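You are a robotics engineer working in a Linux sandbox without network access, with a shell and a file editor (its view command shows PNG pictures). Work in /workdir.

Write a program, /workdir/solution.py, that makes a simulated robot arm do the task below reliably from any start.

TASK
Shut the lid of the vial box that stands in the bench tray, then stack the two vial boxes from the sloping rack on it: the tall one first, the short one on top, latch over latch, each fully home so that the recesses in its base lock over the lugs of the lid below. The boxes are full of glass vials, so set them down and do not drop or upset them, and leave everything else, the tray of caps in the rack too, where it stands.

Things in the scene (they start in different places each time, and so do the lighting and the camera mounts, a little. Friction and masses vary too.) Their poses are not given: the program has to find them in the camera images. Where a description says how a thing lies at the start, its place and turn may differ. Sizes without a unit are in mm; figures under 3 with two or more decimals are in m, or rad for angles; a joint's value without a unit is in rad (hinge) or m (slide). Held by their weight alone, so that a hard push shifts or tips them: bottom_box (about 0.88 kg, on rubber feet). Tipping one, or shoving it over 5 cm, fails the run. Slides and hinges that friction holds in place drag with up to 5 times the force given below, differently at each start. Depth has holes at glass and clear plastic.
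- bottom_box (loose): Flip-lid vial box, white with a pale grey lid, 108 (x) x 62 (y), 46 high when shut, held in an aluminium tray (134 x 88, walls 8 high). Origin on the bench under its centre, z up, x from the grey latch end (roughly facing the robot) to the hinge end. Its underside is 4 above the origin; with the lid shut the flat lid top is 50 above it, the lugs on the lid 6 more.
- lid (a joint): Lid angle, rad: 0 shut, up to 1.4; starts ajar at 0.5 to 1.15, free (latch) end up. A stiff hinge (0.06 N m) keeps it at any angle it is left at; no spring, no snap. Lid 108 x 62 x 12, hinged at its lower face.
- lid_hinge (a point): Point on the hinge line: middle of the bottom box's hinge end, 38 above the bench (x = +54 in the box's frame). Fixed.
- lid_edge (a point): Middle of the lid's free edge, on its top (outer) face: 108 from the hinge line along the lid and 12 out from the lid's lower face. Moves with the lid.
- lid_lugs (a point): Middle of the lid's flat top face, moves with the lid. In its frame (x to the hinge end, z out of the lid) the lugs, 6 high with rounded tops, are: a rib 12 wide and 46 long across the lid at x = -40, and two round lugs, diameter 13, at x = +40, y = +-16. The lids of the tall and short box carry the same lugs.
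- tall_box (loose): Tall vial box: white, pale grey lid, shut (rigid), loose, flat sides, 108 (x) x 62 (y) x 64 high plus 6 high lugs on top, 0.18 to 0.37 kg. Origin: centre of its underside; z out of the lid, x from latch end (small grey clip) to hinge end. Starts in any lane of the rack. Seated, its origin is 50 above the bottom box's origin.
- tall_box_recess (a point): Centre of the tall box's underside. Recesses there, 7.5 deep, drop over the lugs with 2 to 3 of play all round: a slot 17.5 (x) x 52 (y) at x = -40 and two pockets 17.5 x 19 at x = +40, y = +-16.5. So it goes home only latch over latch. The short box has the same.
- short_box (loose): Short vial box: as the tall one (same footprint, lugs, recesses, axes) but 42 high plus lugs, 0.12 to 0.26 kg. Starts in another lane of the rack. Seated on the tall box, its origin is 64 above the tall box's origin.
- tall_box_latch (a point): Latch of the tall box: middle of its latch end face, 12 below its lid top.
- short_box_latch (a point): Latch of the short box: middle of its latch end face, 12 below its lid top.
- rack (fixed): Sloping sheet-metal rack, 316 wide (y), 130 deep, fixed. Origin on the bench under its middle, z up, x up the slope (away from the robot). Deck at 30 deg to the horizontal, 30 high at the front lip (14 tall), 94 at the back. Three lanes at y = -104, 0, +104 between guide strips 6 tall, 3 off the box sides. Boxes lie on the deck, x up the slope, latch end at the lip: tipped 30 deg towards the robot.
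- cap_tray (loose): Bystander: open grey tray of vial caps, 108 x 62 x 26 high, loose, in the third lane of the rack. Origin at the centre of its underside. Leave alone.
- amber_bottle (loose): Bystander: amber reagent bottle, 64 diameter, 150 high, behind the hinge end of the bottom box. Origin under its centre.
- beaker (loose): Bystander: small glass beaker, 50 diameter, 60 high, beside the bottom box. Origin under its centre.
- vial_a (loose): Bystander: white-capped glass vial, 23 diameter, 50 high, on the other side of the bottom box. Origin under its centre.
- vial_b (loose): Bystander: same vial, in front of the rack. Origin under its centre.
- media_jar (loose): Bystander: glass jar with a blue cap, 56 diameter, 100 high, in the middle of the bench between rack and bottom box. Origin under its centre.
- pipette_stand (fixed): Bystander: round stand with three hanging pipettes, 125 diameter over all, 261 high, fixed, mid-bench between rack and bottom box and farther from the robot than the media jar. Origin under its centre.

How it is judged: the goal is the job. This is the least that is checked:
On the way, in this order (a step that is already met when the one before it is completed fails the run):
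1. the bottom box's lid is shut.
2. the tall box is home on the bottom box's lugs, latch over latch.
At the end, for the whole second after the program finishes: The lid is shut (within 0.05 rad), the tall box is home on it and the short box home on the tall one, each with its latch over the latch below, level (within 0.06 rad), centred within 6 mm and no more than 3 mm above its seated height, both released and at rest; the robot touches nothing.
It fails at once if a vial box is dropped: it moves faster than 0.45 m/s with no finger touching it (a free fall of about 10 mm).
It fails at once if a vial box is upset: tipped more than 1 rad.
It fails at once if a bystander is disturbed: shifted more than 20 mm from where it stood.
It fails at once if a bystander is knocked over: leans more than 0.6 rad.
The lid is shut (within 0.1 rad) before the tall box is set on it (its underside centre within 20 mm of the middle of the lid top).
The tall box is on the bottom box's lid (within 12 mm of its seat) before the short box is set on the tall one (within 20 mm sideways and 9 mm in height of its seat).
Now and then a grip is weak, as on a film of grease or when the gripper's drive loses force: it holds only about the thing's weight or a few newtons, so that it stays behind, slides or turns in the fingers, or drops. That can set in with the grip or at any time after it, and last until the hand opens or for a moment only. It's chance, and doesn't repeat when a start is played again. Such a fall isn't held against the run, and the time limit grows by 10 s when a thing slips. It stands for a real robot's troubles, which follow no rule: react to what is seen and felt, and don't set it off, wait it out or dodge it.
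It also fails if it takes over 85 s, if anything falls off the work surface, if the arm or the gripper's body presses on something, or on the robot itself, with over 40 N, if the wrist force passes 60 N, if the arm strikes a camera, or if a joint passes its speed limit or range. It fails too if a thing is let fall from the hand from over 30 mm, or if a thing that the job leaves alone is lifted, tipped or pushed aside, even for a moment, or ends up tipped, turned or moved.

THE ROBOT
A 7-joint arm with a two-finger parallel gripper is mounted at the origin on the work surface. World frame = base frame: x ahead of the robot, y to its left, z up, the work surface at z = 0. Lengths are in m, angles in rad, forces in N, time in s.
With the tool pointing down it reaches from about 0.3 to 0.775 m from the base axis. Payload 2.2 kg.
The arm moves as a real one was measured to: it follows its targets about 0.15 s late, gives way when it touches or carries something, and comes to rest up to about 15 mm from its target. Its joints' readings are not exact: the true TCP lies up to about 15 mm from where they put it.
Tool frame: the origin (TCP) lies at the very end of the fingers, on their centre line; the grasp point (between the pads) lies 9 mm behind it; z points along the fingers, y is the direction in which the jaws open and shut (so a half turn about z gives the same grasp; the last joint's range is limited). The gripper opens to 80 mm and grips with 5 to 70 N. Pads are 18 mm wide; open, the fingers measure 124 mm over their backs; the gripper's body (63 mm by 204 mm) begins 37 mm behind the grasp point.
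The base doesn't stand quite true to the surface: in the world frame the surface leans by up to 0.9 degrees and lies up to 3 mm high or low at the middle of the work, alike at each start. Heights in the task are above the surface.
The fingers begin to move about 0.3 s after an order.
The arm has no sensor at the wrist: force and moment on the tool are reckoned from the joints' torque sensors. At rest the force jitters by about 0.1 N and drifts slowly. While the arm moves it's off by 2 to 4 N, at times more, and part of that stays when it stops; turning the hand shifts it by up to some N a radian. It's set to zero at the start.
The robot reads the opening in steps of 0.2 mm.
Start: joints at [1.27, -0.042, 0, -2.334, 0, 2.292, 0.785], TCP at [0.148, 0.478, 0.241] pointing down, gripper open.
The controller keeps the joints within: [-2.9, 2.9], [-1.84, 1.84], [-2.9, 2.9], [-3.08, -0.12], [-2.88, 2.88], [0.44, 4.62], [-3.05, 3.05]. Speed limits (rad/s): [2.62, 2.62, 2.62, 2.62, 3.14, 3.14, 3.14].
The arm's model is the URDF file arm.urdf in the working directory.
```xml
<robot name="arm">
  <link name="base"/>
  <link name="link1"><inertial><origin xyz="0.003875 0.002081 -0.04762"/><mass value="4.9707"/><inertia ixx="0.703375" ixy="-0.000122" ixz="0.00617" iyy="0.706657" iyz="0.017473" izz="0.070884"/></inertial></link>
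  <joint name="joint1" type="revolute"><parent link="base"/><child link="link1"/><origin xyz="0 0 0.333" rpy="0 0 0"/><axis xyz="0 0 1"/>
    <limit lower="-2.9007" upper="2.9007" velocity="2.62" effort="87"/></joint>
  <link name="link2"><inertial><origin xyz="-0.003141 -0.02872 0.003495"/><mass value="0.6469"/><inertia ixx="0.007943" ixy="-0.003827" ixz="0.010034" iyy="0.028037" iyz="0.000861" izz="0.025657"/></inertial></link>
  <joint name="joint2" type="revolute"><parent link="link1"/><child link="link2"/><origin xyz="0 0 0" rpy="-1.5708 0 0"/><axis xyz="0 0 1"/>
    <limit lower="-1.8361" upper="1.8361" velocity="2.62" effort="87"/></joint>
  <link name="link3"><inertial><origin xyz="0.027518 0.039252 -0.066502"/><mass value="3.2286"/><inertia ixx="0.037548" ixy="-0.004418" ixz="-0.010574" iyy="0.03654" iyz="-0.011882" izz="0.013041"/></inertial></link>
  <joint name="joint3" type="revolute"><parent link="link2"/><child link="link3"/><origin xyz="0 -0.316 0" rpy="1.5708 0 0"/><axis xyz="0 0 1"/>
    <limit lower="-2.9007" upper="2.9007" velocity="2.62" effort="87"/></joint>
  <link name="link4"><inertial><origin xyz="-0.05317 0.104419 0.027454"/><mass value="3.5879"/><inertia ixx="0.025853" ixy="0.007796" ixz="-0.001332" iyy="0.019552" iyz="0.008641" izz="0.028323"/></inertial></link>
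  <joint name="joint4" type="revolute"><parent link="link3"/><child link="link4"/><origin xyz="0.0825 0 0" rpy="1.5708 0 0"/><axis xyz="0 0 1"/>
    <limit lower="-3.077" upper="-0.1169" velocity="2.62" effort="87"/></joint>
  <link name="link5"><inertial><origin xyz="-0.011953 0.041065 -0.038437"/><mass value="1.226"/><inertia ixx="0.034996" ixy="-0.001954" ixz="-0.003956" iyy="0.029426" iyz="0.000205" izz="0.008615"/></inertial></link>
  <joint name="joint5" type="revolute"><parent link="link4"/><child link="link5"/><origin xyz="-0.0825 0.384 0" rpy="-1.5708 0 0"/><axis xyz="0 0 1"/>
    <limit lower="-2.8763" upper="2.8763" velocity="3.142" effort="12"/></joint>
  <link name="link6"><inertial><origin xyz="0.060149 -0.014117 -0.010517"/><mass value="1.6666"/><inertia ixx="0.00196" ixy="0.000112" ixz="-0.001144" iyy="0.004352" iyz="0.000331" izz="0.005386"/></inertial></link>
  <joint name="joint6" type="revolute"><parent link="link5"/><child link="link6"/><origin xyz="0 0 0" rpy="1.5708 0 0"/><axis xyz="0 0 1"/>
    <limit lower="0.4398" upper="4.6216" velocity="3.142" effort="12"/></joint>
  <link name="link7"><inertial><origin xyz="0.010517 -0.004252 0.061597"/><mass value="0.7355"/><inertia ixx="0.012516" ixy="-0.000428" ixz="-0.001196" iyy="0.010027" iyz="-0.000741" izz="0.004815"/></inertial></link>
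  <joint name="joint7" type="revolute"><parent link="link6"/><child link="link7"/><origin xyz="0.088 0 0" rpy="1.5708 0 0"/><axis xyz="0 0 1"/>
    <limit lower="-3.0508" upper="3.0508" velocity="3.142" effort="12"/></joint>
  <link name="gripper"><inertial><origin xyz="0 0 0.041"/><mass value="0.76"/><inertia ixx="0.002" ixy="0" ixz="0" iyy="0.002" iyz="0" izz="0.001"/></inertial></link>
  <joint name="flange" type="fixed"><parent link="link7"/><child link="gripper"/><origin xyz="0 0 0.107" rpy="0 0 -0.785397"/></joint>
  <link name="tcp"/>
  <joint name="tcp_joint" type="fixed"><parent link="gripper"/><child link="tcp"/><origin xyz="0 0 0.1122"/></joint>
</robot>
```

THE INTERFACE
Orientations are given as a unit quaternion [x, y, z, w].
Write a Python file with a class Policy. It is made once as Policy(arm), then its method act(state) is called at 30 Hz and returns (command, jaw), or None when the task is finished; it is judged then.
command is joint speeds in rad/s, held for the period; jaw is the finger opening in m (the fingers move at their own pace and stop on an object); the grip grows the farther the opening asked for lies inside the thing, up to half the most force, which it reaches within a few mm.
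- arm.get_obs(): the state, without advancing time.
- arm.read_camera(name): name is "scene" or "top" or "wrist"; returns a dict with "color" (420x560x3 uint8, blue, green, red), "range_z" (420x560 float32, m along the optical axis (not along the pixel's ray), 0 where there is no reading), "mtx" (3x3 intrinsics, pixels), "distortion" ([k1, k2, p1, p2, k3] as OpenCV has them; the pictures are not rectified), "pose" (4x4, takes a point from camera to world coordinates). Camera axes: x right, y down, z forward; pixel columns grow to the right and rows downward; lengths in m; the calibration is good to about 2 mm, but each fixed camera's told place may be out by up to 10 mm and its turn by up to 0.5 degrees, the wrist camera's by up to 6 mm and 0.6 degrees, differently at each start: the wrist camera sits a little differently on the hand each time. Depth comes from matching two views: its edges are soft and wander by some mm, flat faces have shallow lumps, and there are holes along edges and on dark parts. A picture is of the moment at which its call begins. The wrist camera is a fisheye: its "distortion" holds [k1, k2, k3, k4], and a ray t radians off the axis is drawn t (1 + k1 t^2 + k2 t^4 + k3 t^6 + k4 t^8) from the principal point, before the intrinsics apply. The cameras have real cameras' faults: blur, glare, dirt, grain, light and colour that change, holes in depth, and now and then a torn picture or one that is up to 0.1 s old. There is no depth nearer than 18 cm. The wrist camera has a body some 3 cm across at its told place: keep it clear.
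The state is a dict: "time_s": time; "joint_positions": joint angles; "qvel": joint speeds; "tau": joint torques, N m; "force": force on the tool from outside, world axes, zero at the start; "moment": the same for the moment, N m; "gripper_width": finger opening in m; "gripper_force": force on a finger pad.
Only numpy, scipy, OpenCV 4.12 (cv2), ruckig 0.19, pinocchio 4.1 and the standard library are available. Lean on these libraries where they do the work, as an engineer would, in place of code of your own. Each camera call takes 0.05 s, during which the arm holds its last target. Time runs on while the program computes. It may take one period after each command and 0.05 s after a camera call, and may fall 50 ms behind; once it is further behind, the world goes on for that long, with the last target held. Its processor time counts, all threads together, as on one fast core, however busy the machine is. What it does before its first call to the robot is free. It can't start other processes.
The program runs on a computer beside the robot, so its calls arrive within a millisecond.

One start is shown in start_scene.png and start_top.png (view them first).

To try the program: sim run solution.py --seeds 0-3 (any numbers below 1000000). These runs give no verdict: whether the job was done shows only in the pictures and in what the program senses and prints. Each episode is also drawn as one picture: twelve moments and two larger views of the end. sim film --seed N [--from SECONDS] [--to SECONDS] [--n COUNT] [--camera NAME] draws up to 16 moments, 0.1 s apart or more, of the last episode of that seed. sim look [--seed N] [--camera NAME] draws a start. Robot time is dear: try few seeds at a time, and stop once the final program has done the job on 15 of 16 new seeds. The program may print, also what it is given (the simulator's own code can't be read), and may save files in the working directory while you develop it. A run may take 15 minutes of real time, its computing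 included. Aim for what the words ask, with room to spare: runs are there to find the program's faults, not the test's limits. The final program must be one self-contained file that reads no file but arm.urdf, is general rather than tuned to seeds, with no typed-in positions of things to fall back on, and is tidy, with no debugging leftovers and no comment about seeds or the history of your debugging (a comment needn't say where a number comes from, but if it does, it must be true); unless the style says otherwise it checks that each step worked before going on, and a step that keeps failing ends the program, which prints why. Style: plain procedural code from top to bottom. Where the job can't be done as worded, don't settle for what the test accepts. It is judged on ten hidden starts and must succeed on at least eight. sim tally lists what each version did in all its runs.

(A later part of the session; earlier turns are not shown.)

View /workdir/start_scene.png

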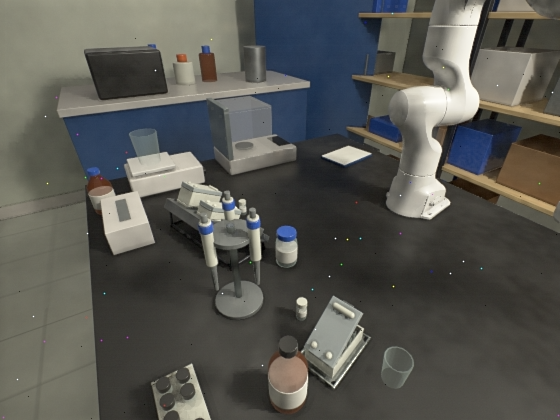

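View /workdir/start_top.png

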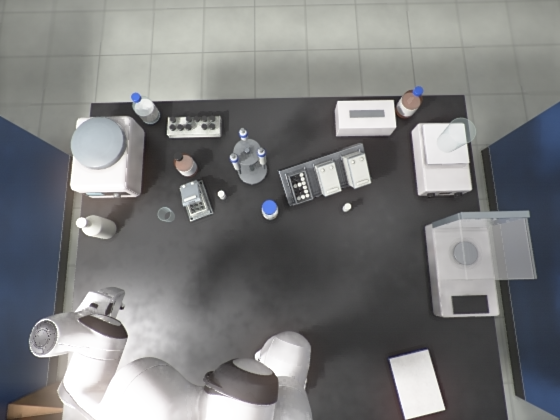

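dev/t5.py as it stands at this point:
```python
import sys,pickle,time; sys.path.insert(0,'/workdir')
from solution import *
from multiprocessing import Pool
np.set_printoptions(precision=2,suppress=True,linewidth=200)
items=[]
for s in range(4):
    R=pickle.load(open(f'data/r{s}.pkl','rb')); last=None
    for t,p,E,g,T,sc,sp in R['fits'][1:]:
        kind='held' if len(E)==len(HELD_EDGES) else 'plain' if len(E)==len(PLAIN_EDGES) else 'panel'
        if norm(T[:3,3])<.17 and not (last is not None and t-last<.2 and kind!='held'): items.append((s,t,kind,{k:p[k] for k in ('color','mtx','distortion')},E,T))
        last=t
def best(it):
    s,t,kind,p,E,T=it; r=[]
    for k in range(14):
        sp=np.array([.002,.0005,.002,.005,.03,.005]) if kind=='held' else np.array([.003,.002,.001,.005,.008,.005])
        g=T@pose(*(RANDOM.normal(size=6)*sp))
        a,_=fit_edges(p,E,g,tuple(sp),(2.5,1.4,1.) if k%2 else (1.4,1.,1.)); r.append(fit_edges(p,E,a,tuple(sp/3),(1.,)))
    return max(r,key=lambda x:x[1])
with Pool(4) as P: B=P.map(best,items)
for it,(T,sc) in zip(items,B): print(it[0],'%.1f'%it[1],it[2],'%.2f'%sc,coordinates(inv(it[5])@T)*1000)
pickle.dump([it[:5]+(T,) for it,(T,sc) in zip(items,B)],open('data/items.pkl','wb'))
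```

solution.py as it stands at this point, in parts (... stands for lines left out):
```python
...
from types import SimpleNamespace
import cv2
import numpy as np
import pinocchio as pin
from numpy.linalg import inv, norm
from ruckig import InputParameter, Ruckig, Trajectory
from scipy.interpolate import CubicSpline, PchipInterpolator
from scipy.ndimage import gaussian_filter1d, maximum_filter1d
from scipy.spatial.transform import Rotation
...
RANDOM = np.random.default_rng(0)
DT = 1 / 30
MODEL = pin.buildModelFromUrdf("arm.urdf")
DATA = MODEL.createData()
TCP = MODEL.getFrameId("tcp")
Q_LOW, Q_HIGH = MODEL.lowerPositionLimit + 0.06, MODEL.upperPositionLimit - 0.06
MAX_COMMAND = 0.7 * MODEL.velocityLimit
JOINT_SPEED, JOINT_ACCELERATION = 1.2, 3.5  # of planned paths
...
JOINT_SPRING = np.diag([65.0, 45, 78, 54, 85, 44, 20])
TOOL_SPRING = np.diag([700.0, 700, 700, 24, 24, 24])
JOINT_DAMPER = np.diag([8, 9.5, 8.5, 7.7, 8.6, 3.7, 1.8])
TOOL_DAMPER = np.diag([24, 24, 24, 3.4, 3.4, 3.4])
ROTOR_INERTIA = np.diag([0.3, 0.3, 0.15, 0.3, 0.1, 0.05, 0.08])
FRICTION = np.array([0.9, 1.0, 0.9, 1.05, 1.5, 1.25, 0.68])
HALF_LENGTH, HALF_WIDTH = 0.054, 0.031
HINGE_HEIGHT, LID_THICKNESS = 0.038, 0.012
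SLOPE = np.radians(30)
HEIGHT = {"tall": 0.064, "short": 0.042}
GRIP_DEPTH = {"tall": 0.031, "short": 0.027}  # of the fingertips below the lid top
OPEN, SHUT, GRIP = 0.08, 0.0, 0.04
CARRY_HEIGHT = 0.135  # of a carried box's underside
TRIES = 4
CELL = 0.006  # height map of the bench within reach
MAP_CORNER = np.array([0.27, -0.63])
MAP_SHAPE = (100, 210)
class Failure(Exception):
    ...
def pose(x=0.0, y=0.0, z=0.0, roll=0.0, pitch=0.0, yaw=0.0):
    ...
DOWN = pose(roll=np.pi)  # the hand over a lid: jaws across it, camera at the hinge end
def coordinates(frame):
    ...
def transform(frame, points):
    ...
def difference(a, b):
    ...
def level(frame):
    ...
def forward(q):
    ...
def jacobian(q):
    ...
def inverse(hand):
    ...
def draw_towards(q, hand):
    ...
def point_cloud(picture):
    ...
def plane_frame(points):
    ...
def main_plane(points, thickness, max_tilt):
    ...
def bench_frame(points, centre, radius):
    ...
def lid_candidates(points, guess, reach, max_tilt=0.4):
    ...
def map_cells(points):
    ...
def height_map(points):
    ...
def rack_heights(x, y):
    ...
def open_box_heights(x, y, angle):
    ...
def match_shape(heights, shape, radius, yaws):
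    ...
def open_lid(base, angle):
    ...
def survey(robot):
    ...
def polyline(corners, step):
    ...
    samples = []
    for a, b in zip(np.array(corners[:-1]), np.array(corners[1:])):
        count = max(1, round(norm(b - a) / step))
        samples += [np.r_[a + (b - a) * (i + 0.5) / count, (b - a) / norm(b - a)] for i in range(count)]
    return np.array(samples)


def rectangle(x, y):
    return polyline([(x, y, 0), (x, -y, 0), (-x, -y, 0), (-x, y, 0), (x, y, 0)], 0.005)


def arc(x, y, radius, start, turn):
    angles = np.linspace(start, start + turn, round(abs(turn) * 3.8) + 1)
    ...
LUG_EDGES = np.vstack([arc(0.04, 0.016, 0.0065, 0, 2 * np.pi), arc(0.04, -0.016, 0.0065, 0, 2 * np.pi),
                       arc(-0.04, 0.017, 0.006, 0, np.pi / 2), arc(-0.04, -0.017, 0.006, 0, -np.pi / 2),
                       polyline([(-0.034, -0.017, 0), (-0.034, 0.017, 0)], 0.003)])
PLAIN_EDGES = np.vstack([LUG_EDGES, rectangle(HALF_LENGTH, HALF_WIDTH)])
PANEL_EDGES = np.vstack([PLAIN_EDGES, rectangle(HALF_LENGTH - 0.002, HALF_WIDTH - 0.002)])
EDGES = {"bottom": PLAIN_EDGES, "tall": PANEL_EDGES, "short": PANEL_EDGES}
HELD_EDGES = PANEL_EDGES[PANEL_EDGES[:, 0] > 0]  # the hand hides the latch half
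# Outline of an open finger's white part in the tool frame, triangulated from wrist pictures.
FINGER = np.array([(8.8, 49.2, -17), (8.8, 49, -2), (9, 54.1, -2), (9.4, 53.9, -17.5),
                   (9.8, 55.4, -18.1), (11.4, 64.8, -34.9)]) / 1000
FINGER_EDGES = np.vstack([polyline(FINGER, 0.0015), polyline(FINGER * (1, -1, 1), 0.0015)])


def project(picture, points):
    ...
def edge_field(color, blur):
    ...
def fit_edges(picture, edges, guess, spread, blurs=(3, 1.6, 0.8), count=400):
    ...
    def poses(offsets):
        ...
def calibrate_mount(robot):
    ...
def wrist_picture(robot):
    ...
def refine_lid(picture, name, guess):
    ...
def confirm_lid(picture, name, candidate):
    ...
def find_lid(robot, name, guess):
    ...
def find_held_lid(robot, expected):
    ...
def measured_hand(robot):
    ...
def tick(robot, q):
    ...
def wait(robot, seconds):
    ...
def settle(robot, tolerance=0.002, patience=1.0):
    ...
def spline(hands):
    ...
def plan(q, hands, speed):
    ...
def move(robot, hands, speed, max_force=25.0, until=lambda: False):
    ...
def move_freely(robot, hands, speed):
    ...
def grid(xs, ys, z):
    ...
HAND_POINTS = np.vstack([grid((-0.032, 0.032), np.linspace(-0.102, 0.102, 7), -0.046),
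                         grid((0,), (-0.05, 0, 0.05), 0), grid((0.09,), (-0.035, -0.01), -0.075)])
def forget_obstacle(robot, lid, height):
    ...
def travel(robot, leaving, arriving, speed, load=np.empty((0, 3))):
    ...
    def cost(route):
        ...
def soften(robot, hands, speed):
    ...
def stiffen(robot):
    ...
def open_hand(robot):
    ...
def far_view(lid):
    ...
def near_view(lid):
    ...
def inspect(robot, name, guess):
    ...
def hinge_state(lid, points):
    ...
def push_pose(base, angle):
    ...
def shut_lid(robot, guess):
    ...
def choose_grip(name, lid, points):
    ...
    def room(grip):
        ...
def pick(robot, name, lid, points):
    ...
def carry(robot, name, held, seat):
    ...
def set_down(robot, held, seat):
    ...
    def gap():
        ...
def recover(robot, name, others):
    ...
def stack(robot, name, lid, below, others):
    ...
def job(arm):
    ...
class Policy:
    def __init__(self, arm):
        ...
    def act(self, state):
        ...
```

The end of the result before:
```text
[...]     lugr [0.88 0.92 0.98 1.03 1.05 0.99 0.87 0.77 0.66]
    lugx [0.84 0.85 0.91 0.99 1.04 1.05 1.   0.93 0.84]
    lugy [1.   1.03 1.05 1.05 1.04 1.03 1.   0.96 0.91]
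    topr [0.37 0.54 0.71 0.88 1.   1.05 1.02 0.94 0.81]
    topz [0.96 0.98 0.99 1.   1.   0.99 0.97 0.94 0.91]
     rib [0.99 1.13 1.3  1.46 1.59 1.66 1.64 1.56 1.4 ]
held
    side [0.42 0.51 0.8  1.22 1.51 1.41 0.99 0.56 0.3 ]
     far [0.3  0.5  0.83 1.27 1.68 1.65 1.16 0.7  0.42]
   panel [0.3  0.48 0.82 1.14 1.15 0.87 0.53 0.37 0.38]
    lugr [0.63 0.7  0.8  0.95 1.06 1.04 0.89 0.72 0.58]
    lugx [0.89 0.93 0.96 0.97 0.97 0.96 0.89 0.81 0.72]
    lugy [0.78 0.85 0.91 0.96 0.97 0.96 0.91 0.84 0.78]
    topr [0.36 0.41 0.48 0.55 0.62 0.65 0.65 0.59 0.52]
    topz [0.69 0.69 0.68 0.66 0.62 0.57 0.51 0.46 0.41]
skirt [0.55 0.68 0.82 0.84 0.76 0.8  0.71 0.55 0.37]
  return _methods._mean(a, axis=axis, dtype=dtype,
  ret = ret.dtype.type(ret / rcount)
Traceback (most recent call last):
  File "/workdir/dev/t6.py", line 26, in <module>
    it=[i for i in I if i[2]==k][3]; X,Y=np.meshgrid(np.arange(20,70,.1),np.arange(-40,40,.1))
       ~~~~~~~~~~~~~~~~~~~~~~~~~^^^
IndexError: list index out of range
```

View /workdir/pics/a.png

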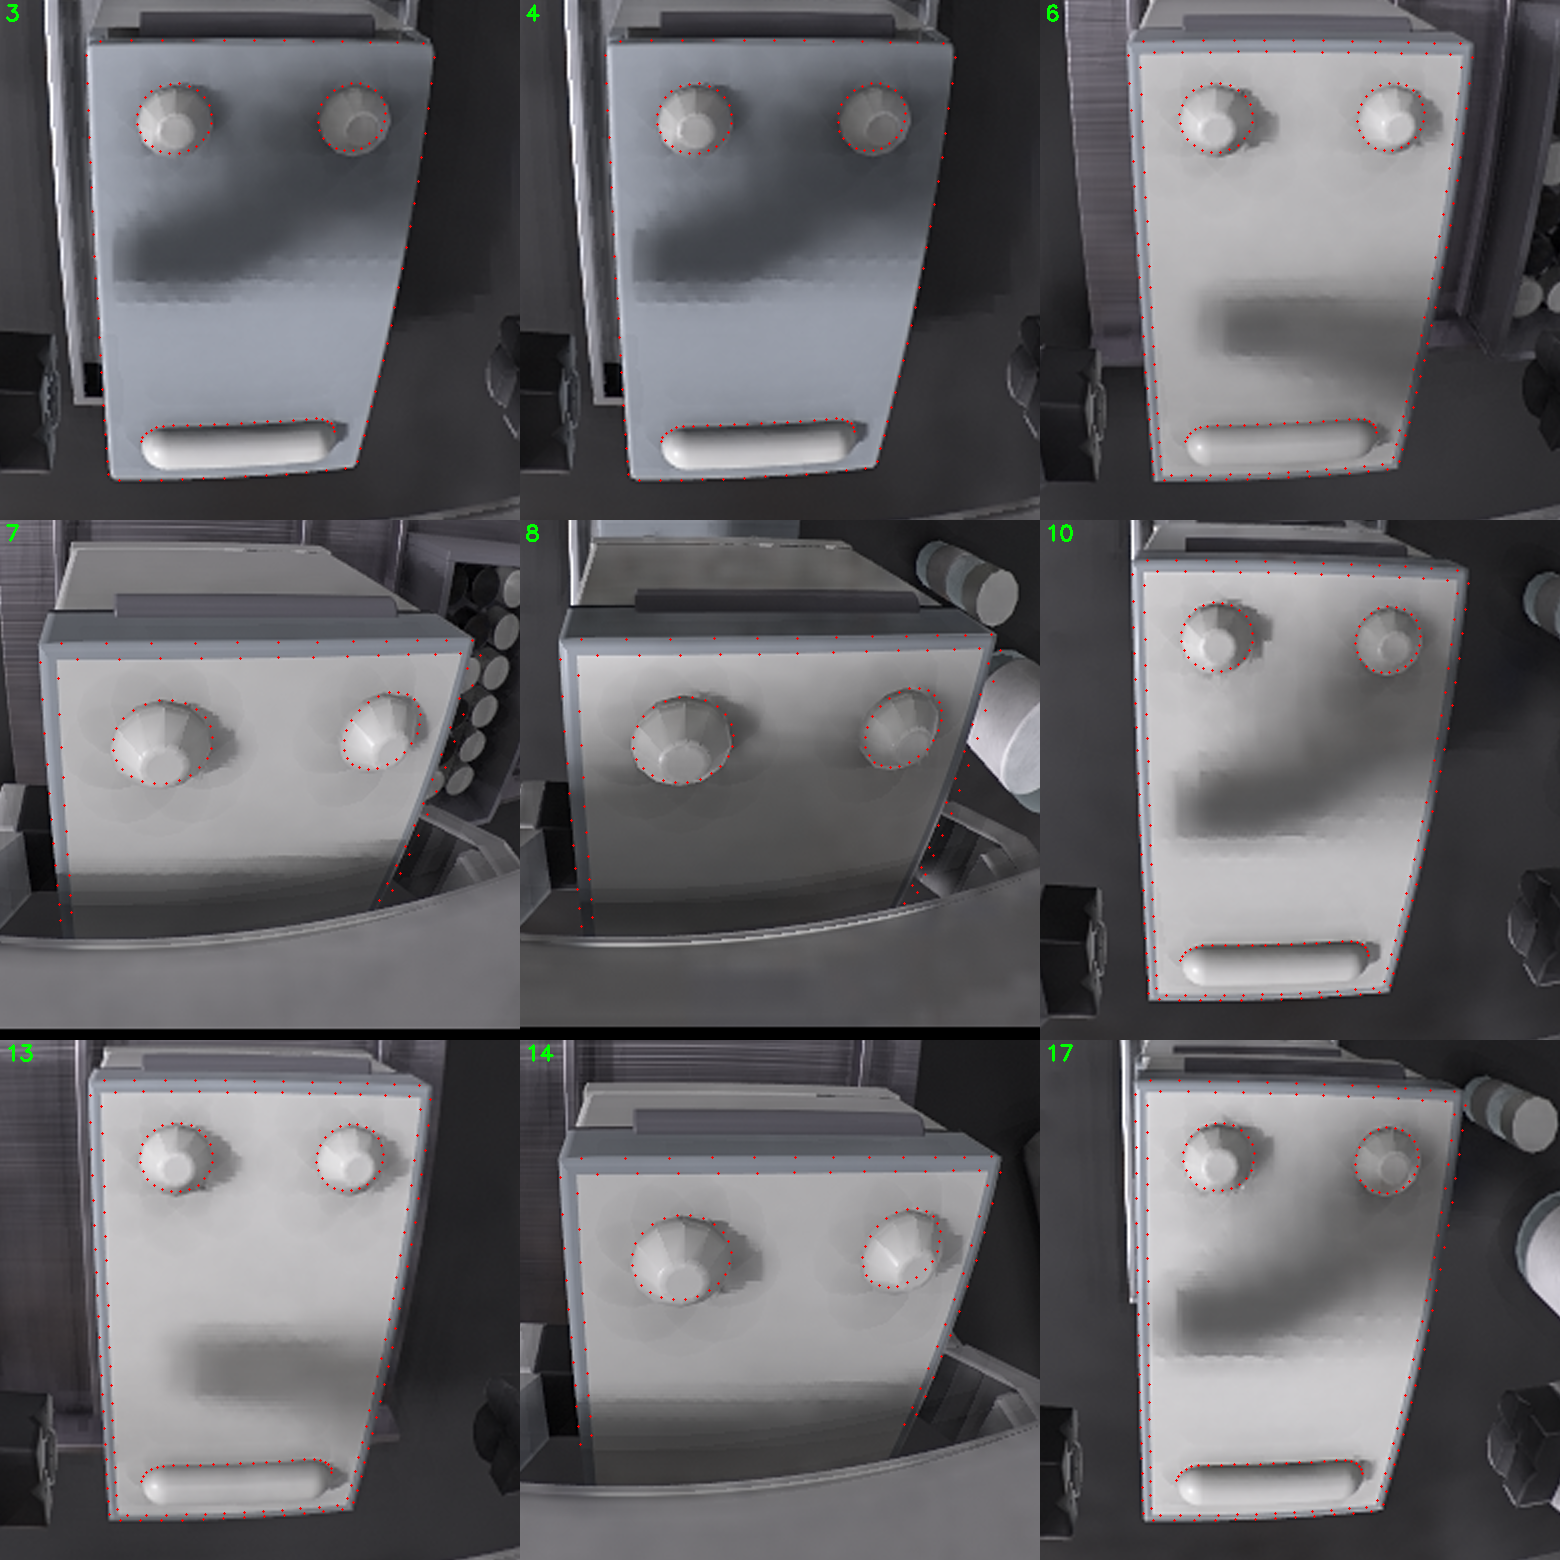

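```bash
cd /workdir; cat > dev/t7.py <<'E'
import sys,pickle,time; sys.path.insert(0,'/workdir')
from solution import *
ims=[]
for s,i in ((3,14),(0,7),(1,7)):
    R=pickle.load(open(f'data/r{s}.pkl','rb')); t,p,E,g,T,sc,sp=R['fits'][i]
    T=g if s else T
    X,Y=np.meshgrid(np.arange(0,66,.08),np.arange(-36,36,.08),indexing='ij')
    im=cv2.remap(p['color'],project(p,transform(T,np.stack([X,Y,0*X],-1)/1000)),None,cv2.INTER_CUBIC)
    im=cv2.convertScaleAbs(im,alpha=220/np.percentile(im,99))
    for u in HELD_EDGES: cv2.circle(im,(round((u[1]*1e3+36)/.08),round(u[0]*1e3/.08)),2,(0,0,255),-1)
    ims.append(im[::-1,::-1])
ims.append(cv2.resize(p['color'][90:380,130:446],(900,825),interpolation=cv2.INTER_CUBIC))
cv2.imwrite('pics/a.png',np.vstack([np.hstack(ims[:2]),np.hstack(ims[2:])]))
E
python3 dev/t7.py
```

View /workdir/pics/a.png

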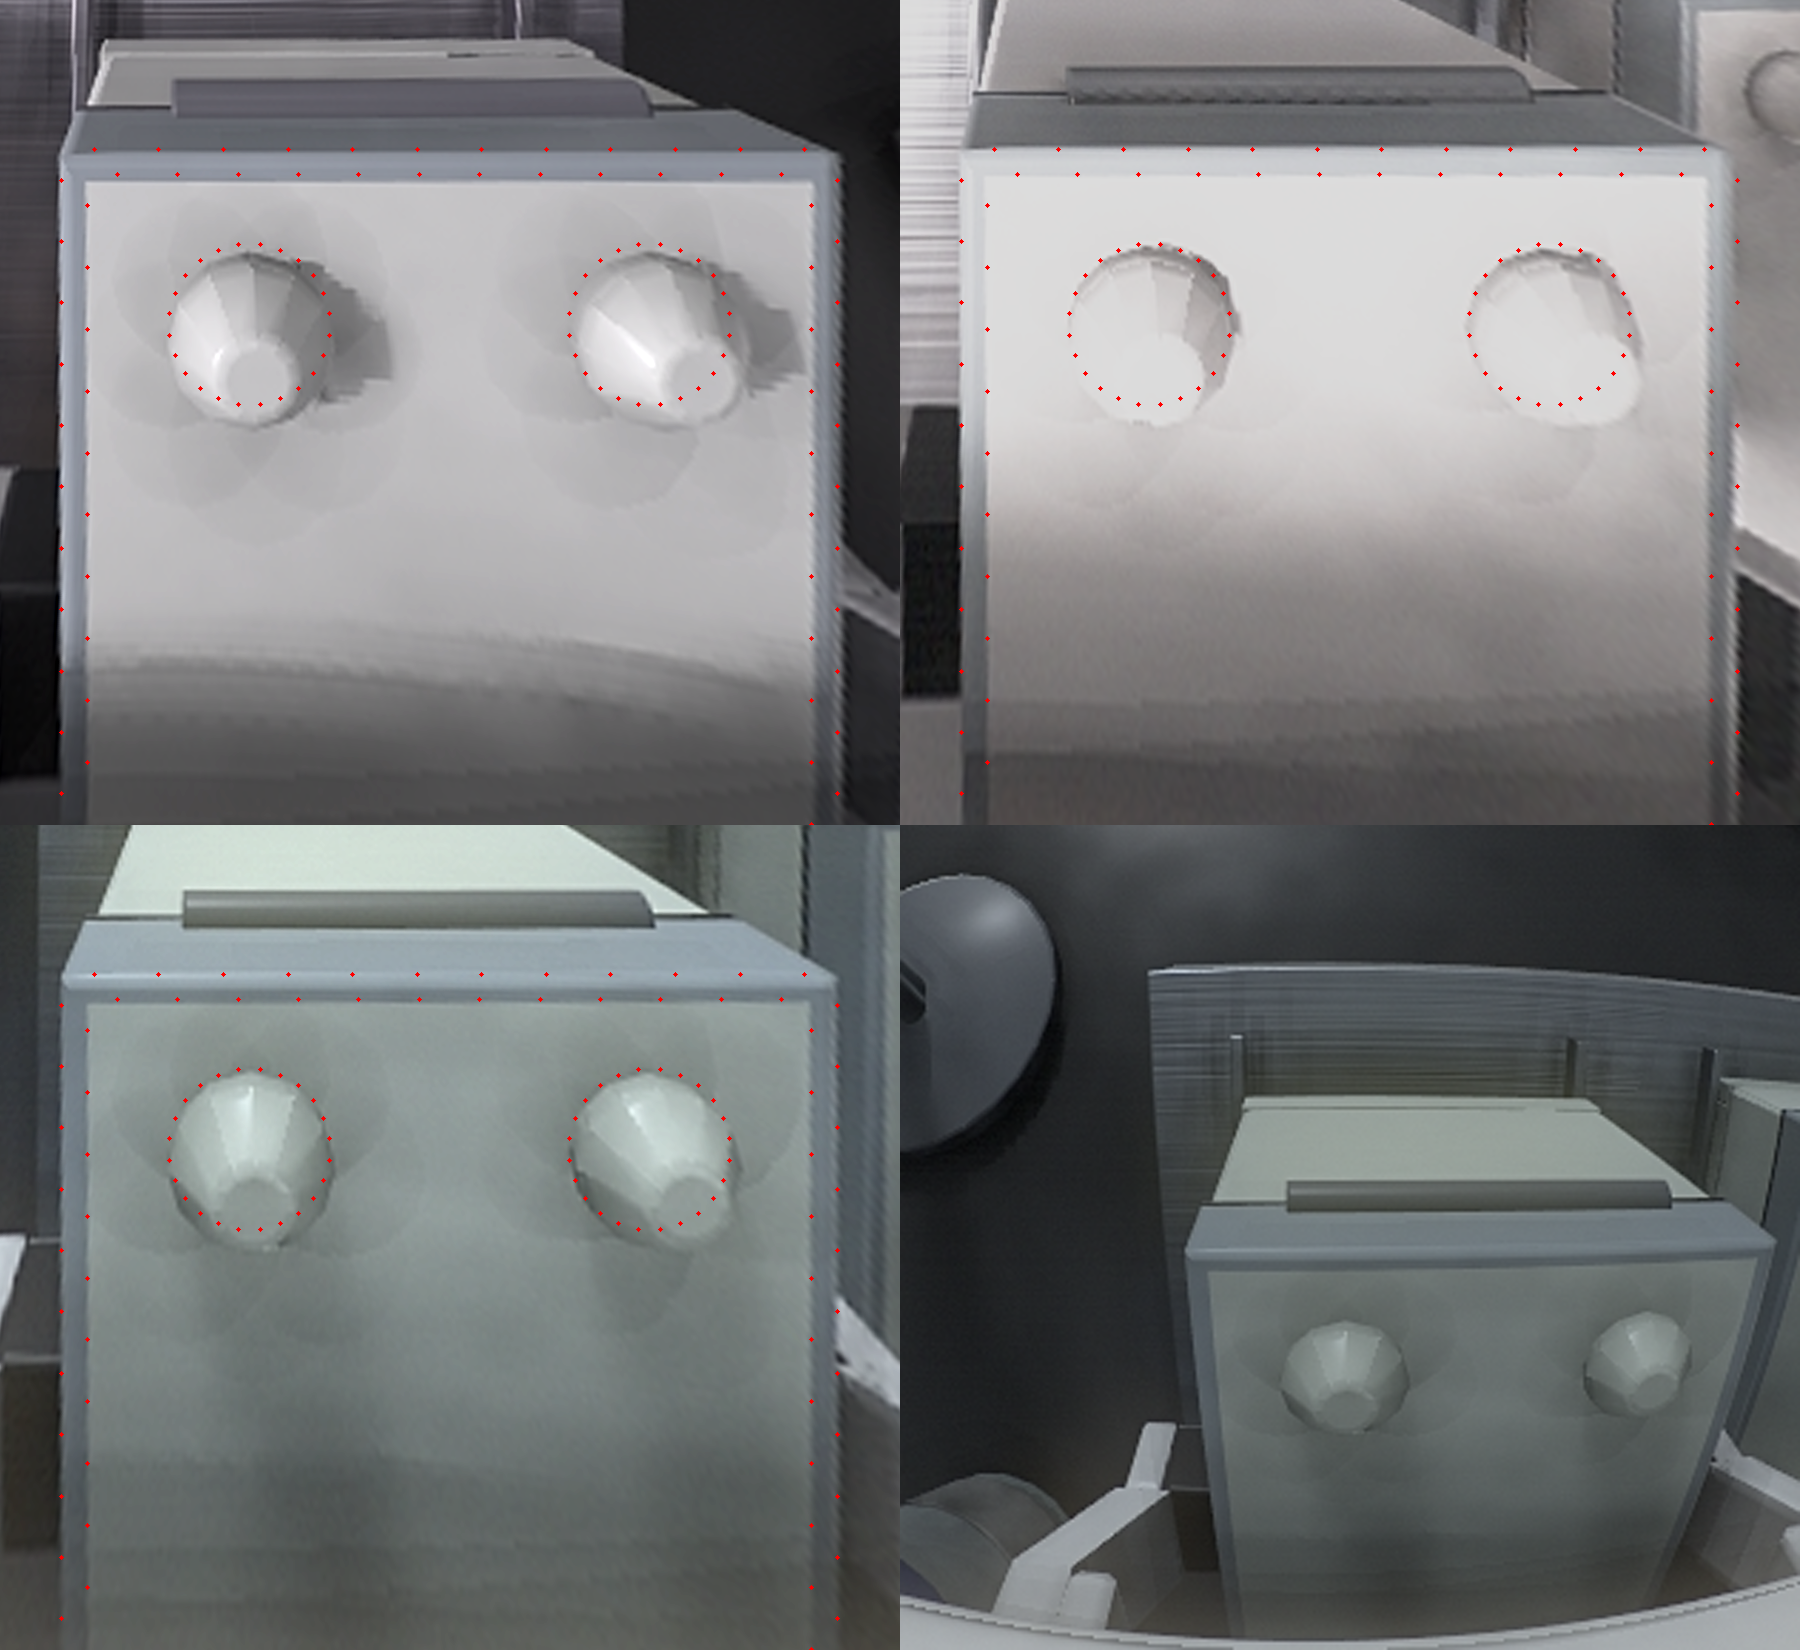

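```bash
cd /workdir; python3 - <<'E'
s=open('solution.py').read()
def between(a,b,new):
    global s
    i=s.index(a); j=s.index(b,i); s=s[:i]+new+s[j:]
between("def rectangle(","# Outline of an open finger",'''def rectangle(x, y, z):
    return polyline([(x, y, z), (x, -y, z), (-x, -y, z), (-x, y, z), (x, y, z)], 0.004)


def arc(x, y, z, radius, start, end):
    angles = np.linspace(start, end, round(abs(end - start) * radius / 0.0016) + 1)
    return polyline([(x + radius * np.cos(a), y + radius * np.sin(a), z) for a in angles], 1)


def held_edges(height):
    """What the camera sees of a box in the hand: the hinge half of the lid and the hinge end face."""
    x, y = HALF_LENGTH, HALF_WIDTH
    return np.vstack([RACK_BOX_EDGES[RACK_BOX_EDGES[:, 0] > 0],
                      polyline([(x, y, 0), (x, y, -height), (x, -y, -height), (x, -y, 0)], 0.004)])


# Of the lugs, only the foot on the camera's side and the tops look the same from every view.
LUG_EDGES = np.vstack([arc(0.04, y, 0, 0.0065, -1.6, 1.6) for y in (-0.016, 0.016)]
                      + [arc(0.04, y, 0.006, 0.0028, 0, 2 * np.pi) for y in (-0.016, 0.016)]
                      + [arc(-0.04, -0.017, 0, 0.006, -1.4, 0), arc(-0.04, 0.017, 0, 0.006, 0, 1.4),
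                         polyline([(-0.034, -0.017, 0), (-0.034, 0.017, 0)], 0.003)])
BOTTOM_BOX_EDGES = np.vstack([LUG_EDGES, rectangle(HALF_LENGTH, HALF_WIDTH, 0)])
RACK_BOX_EDGES = np.vstack([BOTTOM_BOX_EDGES, rectangle(HALF_LENGTH - 0.002, HALF_WIDTH - 0.002, 0.0003)])  # lid panel
EDGES = {"bottom": BOTTOM_BOX_EDGES, "tall": RACK_BOX_EDGES, "short": RACK_BOX_EDGES}
''')
open('solution.py','w').write(s)
E
cat > dev/t5.py <<'E'
import sys,pickle,time; sys.path.insert(0,'/workdir')
from solution import *
from multiprocessing import Pool
np.set_printoptions(precision=1,suppress=True,linewidth=200)
items=[]
for s in range(4):
    R=pickle.load(open(f'data/r{s}.pkl','rb')); seen=set(); L=sorted({len(f[2]) for f in R['fits'][1:]})
    for t,p,E,g,T,sc,sp in R['fits'][1:]:
        kind=['held','bottom','tall'][L.index(len(E))]
        if kind=='held' and (R['mount']@T)[2,3]>-.0305 and t>35 and (s!=1 or t>60) or kind=='held' and s==2 and t>40: kind='helds'
        if norm(T[:3,3])<.17 and id(p) not in seen: items.append((s,t,kind,{k:p[k] for k in ('color','mtx','distortion','pose')},R['mount'],T)); seen.add(id(p))
def edges(kind): return held_edges(.064) if kind=='held' else held_edges(.042) if kind=='helds' else EDGES[kind]
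def best(it):
    s,t,kind,p,M,T=it; r=[]; E=edges(kind)
    for k in range(14):
        sp=np.array([.002,.0005,.002,.005,.03,.005]) if kind[0]=='h' else np.array([.003,.002,.001,.005,.008,.005])
        g=T@pose(*(RANDOM.normal(size=6)*sp))
        a,_=fit_edges(p,E,g,tuple(sp),(2.5,1.4,1.) if k%2 else (1.4,1.,1.)); r.append(fit_edges(p,E,a,tuple(sp/3),(1.,)))
    return max(r,key=lambda x:x[1])
if __name__=='__main__':
  with Pool(4) as P: B=P.map(best,items)
  for it,(T,sc) in zip(items,B): print(it[0],'%.1f'%it[1],it[2],'%.2f'%sc,coordinates(DOWN@it[4]@T if it[2][0]=='h' else it[3]['pose']@T)*1000,coordinates(inv(it[5])@T)*1000)
  pickle.dump([it[:5]+(T,) for it,(T,sc) in zip(items,B)],open('data/items.pkl','wb'))
E
OMP_NUM_THREADS=1 python3 dev/t5.py
```

```text
0 11.3 bottom 1.54 [ 478.1 -242.    54.1  -17.3  -10.2  194.5] [ 0.2 -0.  -0.   4.4  2.2 -1.4]
0 11.4 bottom 1.55 [ 478.1 -242.    54.2  -16.5  -13.1  195.8] [ 0.1 -0.1  0.2  8.7 -3.1 -0.3]
0 16.0 tall 1.31 [ 586.9  321.7  114.2   14.3 -536.3 -441.3] [ 0.1 -0.   0.2  6.8  1.9 -1.7]
0 19.6 held 1.26 [-0.4 -0.2 31.7  5.8  6.7 -4.3] [-0.2  0.  -0.1 -2.3  9.3 -2.9]
0 24.2 held 1.12 [-0.2 -0.2 33.3 -0.4 30.   2.9] [ -0.2  -0.1   1.4 -11.   35.8   2.1]
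0 30.7 tall 1.19 [ 477.7 -242.5  120.2  -20.5  -11.7  197.7] [ 0.1 -0.1  0.4  7.9 -2.4 -0.8]
0 30.8 tall 1.19 [ 477.6 -242.5  120.   -23.3   -9.9  194.5] [ 0.1  0.   0.3  6.8 -0.9 -2.8]
0 35.1 tall 1.44 [ 552.3  226.6   94.5    8.  -534.3 -438.6] [ 0.1 -0.   0.2  5.8  2.4 -0.6]
0 38.6 helds 1.39 [-0.3 -0.2 28.  20.7  7.6 -3.7] [-0.4  0.2  0.4  9.3 25.1 -2.1]
0 42.9 helds 1.11 [-0.2 -0.1 28.1 17.7 11.3 -0.5] [-0.5  0.1  0.6  2.6 33.6 -0.8]
0 49.4 tall 1.19 [ 476.5 -243.2  161.9  -22.4  -10.4  190.9] [ 0.2  0.   0.4  5.9 -2.3 -2.2]
0 49.5 tall 1.21 [ 476.5 -243.2  162.   -23.1  -11.4  192.5] [ 0.2  0.   0.4  5.5 -2.  -1.2]
1 10.1 bottom 1.64 [441.8 365.2  48.1   6.6 -16.4 -60.3] [-0.1  0.1  0.   0.9 -3.  -0.2]
1 10.1 bottom 1.64 [441.7 365.1  48.1  12.9 -15.7 -60.1] [-0.1  0.   0.   7.3 -2.3  0. ]
1 14.6 tall 1.38 [ 474.  -101.   115.6  -43.6 -538.1  123. ] [ 0.   0.1 -0.1 -9.4  4.   2.7]
1 18.3 held 1.34 [-4.9  0.2 26.6 -4.3  1.8 -5.6] [-0.2  0.2 -0.5 -5.  -4.8 -3.7]
1 22.9 held 1.29 [-4.1  0.  27.2  7.1 11.8 -4.2] [ 0.8  0.1 -0.1  4.6 -1.5 -3.9]
1 29.3 tall 1.31 [442.8 365.3 114.2  -4.5 -21.  -62.4] [ 0.5  0.1 -0.1 -7.7  4.2 -0.9]
1 29.4 tall 1.30 [442.7 365.2 114.3   3.2 -23.2 -57.6] [ 1.6 -0.   0.5  3.8  8.   3.7]
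1 31.4 tall 1.29 [443.1 365.4 115.    0.6 -33.  -51.2] [ 0.6  0.2  0.5 -2.2 -4.8  7. ]
1 34.7 held 1.27 [-1.5  0.  29.9  3.8 18.4 -4.5] [ 0.6  0.1 -0.1  2.2  4.7 -5.9]
1 35.4 held 1.26 [-1.5  0.  30.   9.5 18.1 -5.1] [ 0.7  0.1 -0.2  6.3  1.9 -6.2]
1 41.7 tall 1.31 [442.7 365.3 114.5   0.  -23.2 -61.9] [1.7 0.  0.4 0.1 7.  2.8]
1 41.8 tall 1.31 [442.6 365.4 114.3  -3.6 -20.9 -64.3] [ 0.3  0.  -0.1 -4.9  2.7  1.2]
1 43.8 tall 1.30 [443.1 365.5 115.1  -3.3 -32.8 -55.3] [ 0.8  0.2  0.6 -3.4 -6.1  6.5]
1 47.1 held 1.29 [-1.2 -0.  30.   8.7 16.2 -3.8] [ 0.8  0.  -0.1  8.2  1.6 -4.4]
1 47.9 held 1.27 [-1.2 -0.  30.   9.5 16.1 -3.4] [ 0.8  0.  -0.2  9.  -1.  -3.9]
1 54.4 tall 1.31 [442.8 365.2 114.4  -3.4 -20.2 -63.3] [ 1.8  0.1  0.5 -3.9 11.1  0.8]
1 54.5 tall 1.31 [442.8 365.2 114.4  -3.4 -22.  -63.2] [ 1.9  0.1  0.6 -3.8  8.7  1. ]
1 59.1 tall 1.38 [ 493.8 -205.7   97.5  -31.  -534.1  120.6] [ -1.8   0.1  -0.9  -0.8 -11.9   2.4]
1 62.6 helds 1.36 [ -2.3   0.1  26.5  -6.4 -12.1   3.5] [ 0.   0.  -0.3 -7.4 -3.6  0.9]
1 67.3 helds 1.24 [ -2.3  -0.   26.4  -5.2 -12.7   5.4] [ 0.1  0.1 -0.5 -8.  -5.7  0.2]
1 73.5 tall 1.35 [440.7 365.2 155.8  -6.7 -19.4 -65.3] [ 0.   0.  -0.3 -7.1  3.9  1.7]
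1 73.6 tall 1.35 [441.  365.2 156.1  -0.3 -19.  -67.2] [ 0.3 -0.  -0.1 -0.2  5.  -0.4]
2 11.7 bottom 1.69 [ 467.1 -318.4   54.6  -11.5  -24.6 -341.2] [ 0.2 -0.1 -0.2  5.5  4.2 -1.6]
2 11.8 bottom 1.70 [ 467.2 -318.5   54.7   -7.7  -24.1 -340.5] [ 0.3 -0.1  0.  10.6  3.7 -1.2]
2 17.0 tall 1.43 [ 441.7  261.8  111.7    7.7 -539.8 -409.2] [ 0.   0.   0.1  4.3 -0.2 -0.2]
2 20.6 held 1.44 [-1.1 -0.  31.2 -6.5 11.2  0.2] [-1.1  0.1 -2.  -7.9  7.1  2.4]
2 26.4 held 1.33 [-0.8  0.1 31.7  2.5 14.3  0.2] [-0.5  0.1  0.1 -6.1 24.3  1.9]
2 33.2 tall 1.44 [ 466.2 -319.3  120.4  -20.3  -26.4 -340.3] [ 0.1  0.   0.   3.5  0.8 -0.6]
2 33.3 tall 1.44 [ 466.2 -319.3  120.5  -20.8  -26.7 -340.5] [ 0.1  0.   0.   3.9  0.1 -0.6]
2 38.0 tall 1.38 [ 495.3  351.2   93.1    1.2 -540.3 -408.8] [-7.2 -0.   1.3  1.8 11.8  0.2]
2 41.5 helds 1.38 [-8.2 -0.3 28.7 -4.3 22.7  5.9] [-8.2 -0.2  0.4 -1.  18.8  3. ]
2 46.4 helds 1.35 [-7.9 -0.1 29.2 13.6 25.8  1.7] [  0.3  -0.   -0.4   7.9 -14.3   0.7]
2 52.6 tall 1.43 [ 466.5 -319.5  162.1  -21.3  -22.6 -343.4] [ 0.1 -0.   0.   3.1  1.4 -1.8]
2 52.7 tall 1.43 [ 466.5 -319.5  162.   -24.6  -21.  -343.6] [ 0.  -0.  -0.1 -0.1  3.  -1.7]
3 10.9 bottom 1.64 [ 560.9  184.5   50.6   13.9  -21.9 -260.6] [-0.1 -0.1 -0.3  5.9  3.1  0. ]
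3 10.9 bottom 1.65 [ 560.8  184.5   50.5   14.   -22.7 -259.4] [-0.1 -0.1 -0.3  7.   2.6  0.7]
3 15.1 tall 1.37 [ 468.  -160.8  118.    -4.9 -546.8 -242.8] [ 0.1 -0.   0.3 11.9 -1.8  0.1]
3 18.7 held 1.41 [-1.4 -0.1 30.9 -2.5 11.4  0.4] [-0.9  0.1 -1.5 -6.2 16.   3. ]
3 22.4 held 1.30 [-1.1 -0.1 31.1 11.2  8.2 -1.7] [ -0.4   0.3  -2.9   5.6 -27.7  -3.2]
3 32.5 tall 1.40 [ 563.3  186.4  116.2    5.8  -22.7 -266. ] [ 0.1 -0.  -0.1  5.1  4.8  2. ]
3 32.6 tall 1.39 [ 563.4  186.4  116.3   12.   -23.1 -266.2] [ 0.1 -0.  -0.  10.4  5.4  1.4]
3 37.1 tall 1.40 [ 420.9 -368.8   99.8  -17.6 -542.6 -239.3] [ 0.1  0.   0.3  7.8 -5.2  0.5]
3 40.6 helds 1.46 [-0.3 -0.  27.6  3.7  9.   1.1] [-0.3  0.   0.2 -4.2 19.1  1.9]
3 45.0 helds 1.37 [-0.3  0.  27.4 -1.   5.  -0.3] [ -0.7   0.2  -2.6 -10.5  -8.   -1. ]
3 54.9 tall 1.37 [ 564.4  184.2  157.9    5.8  -22.9 -276.5] [ 0.  -0.  -0.3 10.5  6.9  1.6]
3 55.0 tall 1.37 [ 564.3  184.2  157.7    1.7  -19.4 -276.6] [-0.  -0.  -0.5  1.   7.5  1.1]
```

```bash
cd /workdir; cat > dev/t8.py <<'E'
import sys,pickle,time; sys.path.insert(0,'/workdir')
from solution import *
from multiprocessing import Pool
np.set_printoptions(precision=2,suppress=True,linewidth=200)
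I=pickle.load(open('data/items.pkl','rb'))
def f(a):
    kind,dx,dy,dz,ins,pz=a; E=np.vstack([LUG_EDGES,rectangle(.054+dx/1e3,.031+dy/1e3,dz/1e3)]+([rectangle(.054-ins/1e3,.031-ins/1e3,pz/1e3)] if kind!='bottom' else []))
    if kind[0]=='h': E=E[E[:,0]>0]
    o=[]
    for s,t,k,p,M,T in [i for i in I if i[2][0]==kind[0]][::2]:
        e=E
        if k[0]=='h': x,y,h=.054+dx/1e3,.031+dy/1e3,.064 if k=='held' else .042; e=np.vstack([E,polyline([(x,y,0),(x,y,-h),(x,-y,-h),(x,-y,0)],.004)])
        A,sc=fit_edges(p,e,T,(.001,.0005,.001,.005,.01,.003),(1.,1.)); o.append(np.r_[sc,coordinates(inv(T)@A)[[0,2,4]]*1000])
    return a,np.mean(o,0)
A=[('bottom',dx,dy,dz,0,0) for dx in (-.8,-.4,0,.3) for dy in (-.4,-.2,0) for dz in (0,-.7)]+[(k,d,d,dz,ins,pz) for k in ('tall','held') for d in (-.25,0,.2) for dz in (0,-.7) for ins in (1.8,2,2.2) for pz in (0,.5)]
with Pool(4) as P: R=P.map(f,A)
for k in ('bottom','tall','held'):
    for a,o in sorted([r for r in R if r[0][0]==k],key=lambda r:-r[1][0])[:9]: print(a,'%.3f'%o[0],o[1:])
E
OMP_NUM_THREADS=1 python3 dev/t8.py
```

```text
('bottom', 0.3, 0, -0.7, 0, 0) 1.683 [-0.11  0.39 -2.92]
('bottom', 0.3, -0.2, -0.7, 0, 0) 1.673 [ 0.1   0.83 -7.37]
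('bottom', 0, 0, -0.7, 0, 0) 1.667 [0.1  0.51 0.4 ]
('bottom', 0, -0.2, -0.7, 0, 0) 1.663 [ 0.29  0.94 -3.93]
('bottom', 0.3, -0.4, -0.7, 0, 0) 1.653 [  0.33   1.24 -10.75]
('bottom', 0.3, -0.2, 0, 0, 0) 1.649 [ 0.08  0.37 -6.22]
('bottom', 0, -0.4, -0.7, 0, 0) 1.649 [ 0.5   1.38 -7.74]
('bottom', 0.3, 0, 0, 0, 0) 1.648 [-0.11 -0.1  -2.63]
('bottom', 0.3, -0.4, 0, 0, 0) 1.643 [  0.27   0.79 -10.29]
('tall', 0.2, 0.2, -0.7, 1.8, 0.5) 1.384 [-0.15 -0.05  2.39]
('tall', 0, 0, -0.7, 1.8, 0.5) 1.382 [ 0.05  0.39 -0.49]
('tall', 0, 0, -0.7, 2, 0.5) 1.370 [0.12 0.44 0.7 ]
('tall', 0.2, 0.2, -0.7, 2, 0.5) 1.367 [-0.07  0.04  2.69]
('tall', 0, 0, 0, 1.8, 0.5) 1.366 [-0.08 -0.1  -0.09]
('tall', -0.25, -0.25, -0.7, 1.8, 0.5) 1.365 [ 0.28  0.92 -3.46]
('tall', 0.2, 0.2, 0, 1.8, 0.5) 1.361 [-0.23 -0.47  2.09]
('tall', 0.2, 0.2, -0.7, 1.8, 0) 1.358 [-0.21 -0.01  3.45]
('tall', -0.25, -0.25, 0, 1.8, 0.5) 1.358 [ 0.19  0.43 -2.74]
('held', 0.2, 0.2, 0, 2, 0) 1.386 [-0.22 -0.15  0.76]
('held', 0, 0, 0, 2.2, 0) 1.378 [0.11 0.26 1.32]
('held', 0.2, 0.2, 0, 2, 0.5) 1.377 [-0.24 -0.3   0.9 ]
('held', 0, 0, 0, 2.2, 0.5) 1.368 [0.1  0.11 1.56]
('held', 0.2, 0.2, 0, 2.2, 0) 1.367 [-0.12  0.01  2.23]
('held', 0.2, 0.2, 0, 1.8, 0.5) 1.364 [-0.32 -0.43 -0.09]
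('held', 0.2, 0.2, 0, 1.8, 0) 1.364 [-0.34 -0.33 -0.83]
('held', 0, 0, 0, 2, 0) 1.362 [-0.    0.07 -0.16]
('held', 0.2, 0.2, -0.7, 2, 0) 1.360 [-0.17  0.09  0.66]
```

```bash
cd /workdir; python3 - <<'E'
s=open('solution.py').read()
i=s.index("BOTTOM_BOX_EDGES = "); j=s.index("EDGES = {")
s=s[:i]+'''BOTTOM_BOX_EDGES = np.vstack([LUG_EDGES, rectangle(HALF_LENGTH, HALF_WIDTH - 0.0003, -0.0007)])  # rounded rim
RACK_BOX_EDGES = np.vstack([LUG_EDGES, rectangle(HALF_LENGTH, HALF_WIDTH, 0),
                            rectangle(HALF_LENGTH - 0.002, HALF_WIDTH - 0.002, 0.0003)])  # rim and white panel
'''+s[j:]
open('solution.py','w').write(s)
E
OMP_NUM_THREADS=1 python3 dev/t5.py >/dev/null
cat > dev/t9.py <<'E'
import sys,pickle,time; sys.path.insert(0,'/workdir')
from t5 import *
I=pickle.load(open('data/items.pkl','rb'))
def f(a):
    kinds,pert,sp,blurs,n=a; rng=np.random.default_rng(1); o=[]; t0=time.process_time()
    for s,t,k,p,M,T in I:
      if k[0] in kinds:
        for r in range(3):
            d=rng.uniform(-1,1,6)*pert/1000
            g=T@pose(*d) if k[0]!='h' else T@pose(z=-.02)@pose(*d)@pose(z=.02)
            A,sc=fit_edges(p,edges(k),g,tuple(np.array(sp)/1000),blurs,n); e=coordinates(inv(T)@A)*1000
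            o.append((norm(e[:3]),abs(e[4]),sc))
    o=np.array(o); bad=(o[:,0]>1.5)|(o[:,1]>25); vb=o[:,0]>4
    return '%s bad %.2f verybad %.2f med %.2f good score min %.2f, verybad max %.2f  t %.2f'%(a,bad.mean(),vb.mean(),np.median(o[:,0]),o[~bad,2].min(),o[vb,2].max() if vb.any() else 0,(time.process_time()-t0)/len(o))
if __name__=='__main__':
  with Pool(4) as P:
    for r in P.map(f,eval(sys.argv[1]),1): print(r)
E
OMP_NUM_THREADS=1 python3 dev/t9.py "[('bt',(8,6,4,12,12,20),sp,b,n) for sp in ((2,2,1,8,8,15),(5,4,2.5,8,8,12)) for b,n in (((3,1.6,.8),400),((5,3,1.6,.8),400),((5,3,1.6,.8),800),((4,2,1),800))]+[('h',(6,1,5,10,20,6),sp,b,n) for sp in ((4,.7,3,6,12,5),) for b,n in (((4,2,1.1),400),((8,4,2,1.1),400),((8,4,2,1.1),800),((6,3,1.2),800))]+[('h',(10,1,12,10,350,6),sp,b,n) for sp in ((8,.7,10,6,250,5),) for b,n in (((7,4,2,1.1),1500),((12,7,4,2,1.1),800),((12,7,4,2,1.1),1500),((8,4,2,1.1),3000))]"
```

```text
('bt', (8, 6, 4, 12, 12, 20), (2, 2, 1, 8, 8, 15), (3, 1.6, 0.8), 400) bad 0.04 verybad 0.04 med 0.27 good score min 1.13, verybad max 1.14  t 0.19
('bt', (8, 6, 4, 12, 12, 20), (2, 2, 1, 8, 8, 15), (5, 3, 1.6, 0.8), 400) bad 0.09 verybad 0.05 med 0.30 good score min 1.11, verybad max 1.13  t 0.25
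('bt', (8, 6, 4, 12, 12, 20), (2, 2, 1, 8, 8, 15), (5, 3, 1.6, 0.8), 800) bad 0.09 verybad 0.05 med 0.33 good score min 1.12, verybad max 1.12  t 0.42
('bt', (8, 6, 4, 12, 12, 20), (2, 2, 1, 8, 8, 15), (4, 2, 1), 800) bad 0.07 verybad 0.04 med 0.25 good score min 1.18, verybad max 1.18  t 0.31
('bt', (8, 6, 4, 12, 12, 20), (5, 4, 2.5, 8, 8, 12), (3, 1.6, 0.8), 400) bad 0.00 verybad 0.00 med 0.11 good score min 1.14, verybad max 0.00  t 0.17
('bt', (8, 6, 4, 12, 12, 20), (5, 4, 2.5, 8, 8, 12), (5, 3, 1.6, 0.8), 400) bad 0.02 verybad 0.01 med 0.16 good score min 1.13, verybad max 1.04  t 0.23
('bt', (8, 6, 4, 12, 12, 20), (5, 4, 2.5, 8, 8, 12), (5, 3, 1.6, 0.8), 800) bad 0.03 verybad 0.01 med 0.15 good score min 1.13, verybad max 1.03  t 0.43
('bt', (8, 6, 4, 12, 12, 20), (5, 4, 2.5, 8, 8, 12), (4, 2, 1), 800) bad 0.01 verybad 0.01 med 0.11 good score min 1.18, verybad max 1.04  t 0.31
('h', (6, 1, 5, 10, 20, 6), (4, 0.7, 3, 6, 12, 5), (4, 2, 1.1), 400) bad 0.00 verybad 0.00 med 0.09 good score min 1.08, verybad max 0.00  t 0.16
('h', (6, 1, 5, 10, 20, 6), (4, 0.7, 3, 6, 12, 5), (8, 4, 2, 1.1), 400) bad 0.00 verybad 0.00 med 0.16 good score min 1.07, verybad max 0.00  t 0.21
('h', (6, 1, 5, 10, 20, 6), (4, 0.7, 3, 6, 12, 5), (8, 4, 2, 1.1), 800) bad 0.00 verybad 0.00 med 0.12 good score min 1.07, verybad max 0.00  t 0.35
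('h', (6, 1, 5, 10, 20, 6), (4, 0.7, 3, 6, 12, 5), (6, 3, 1.2), 800) bad 0.00 verybad 0.00 med 0.15 good score min 1.05, verybad max 0.00  t 0.26
('h', (10, 1, 12, 10, 350, 6), (8, 0.7, 10, 6, 250, 5), (7, 4, 2, 1.1), 1500) bad 0.22 verybad 0.22 med 0.14 good score min 1.09, verybad max 1.18  t 0.69
('h', (10, 1, 12, 10, 350, 6), (8, 0.7, 10, 6, 250, 5), (12, 7, 4, 2, 1.1), 800) bad 0.60 verybad 0.57 med 7.30 good score min 1.16, verybad max 1.59  t 0.47
('h', (10, 1, 12, 10, 350, 6), (8, 0.7, 10, 6, 250, 5), (12, 7, 4, 2, 1.1), 1500) bad 0.60 verybad 0.57 med 7.65 good score min 1.15, verybad max 1.59  t 0.89
('h', (10, 1, 12, 10, 350, 6), (8, 0.7, 10, 6, 250, 5), (8, 4, 2, 1.1), 3000) bad 0.38 verybad 0.38 med 0.16 good score min 1.09, verybad max 1.59  t 1.59
```

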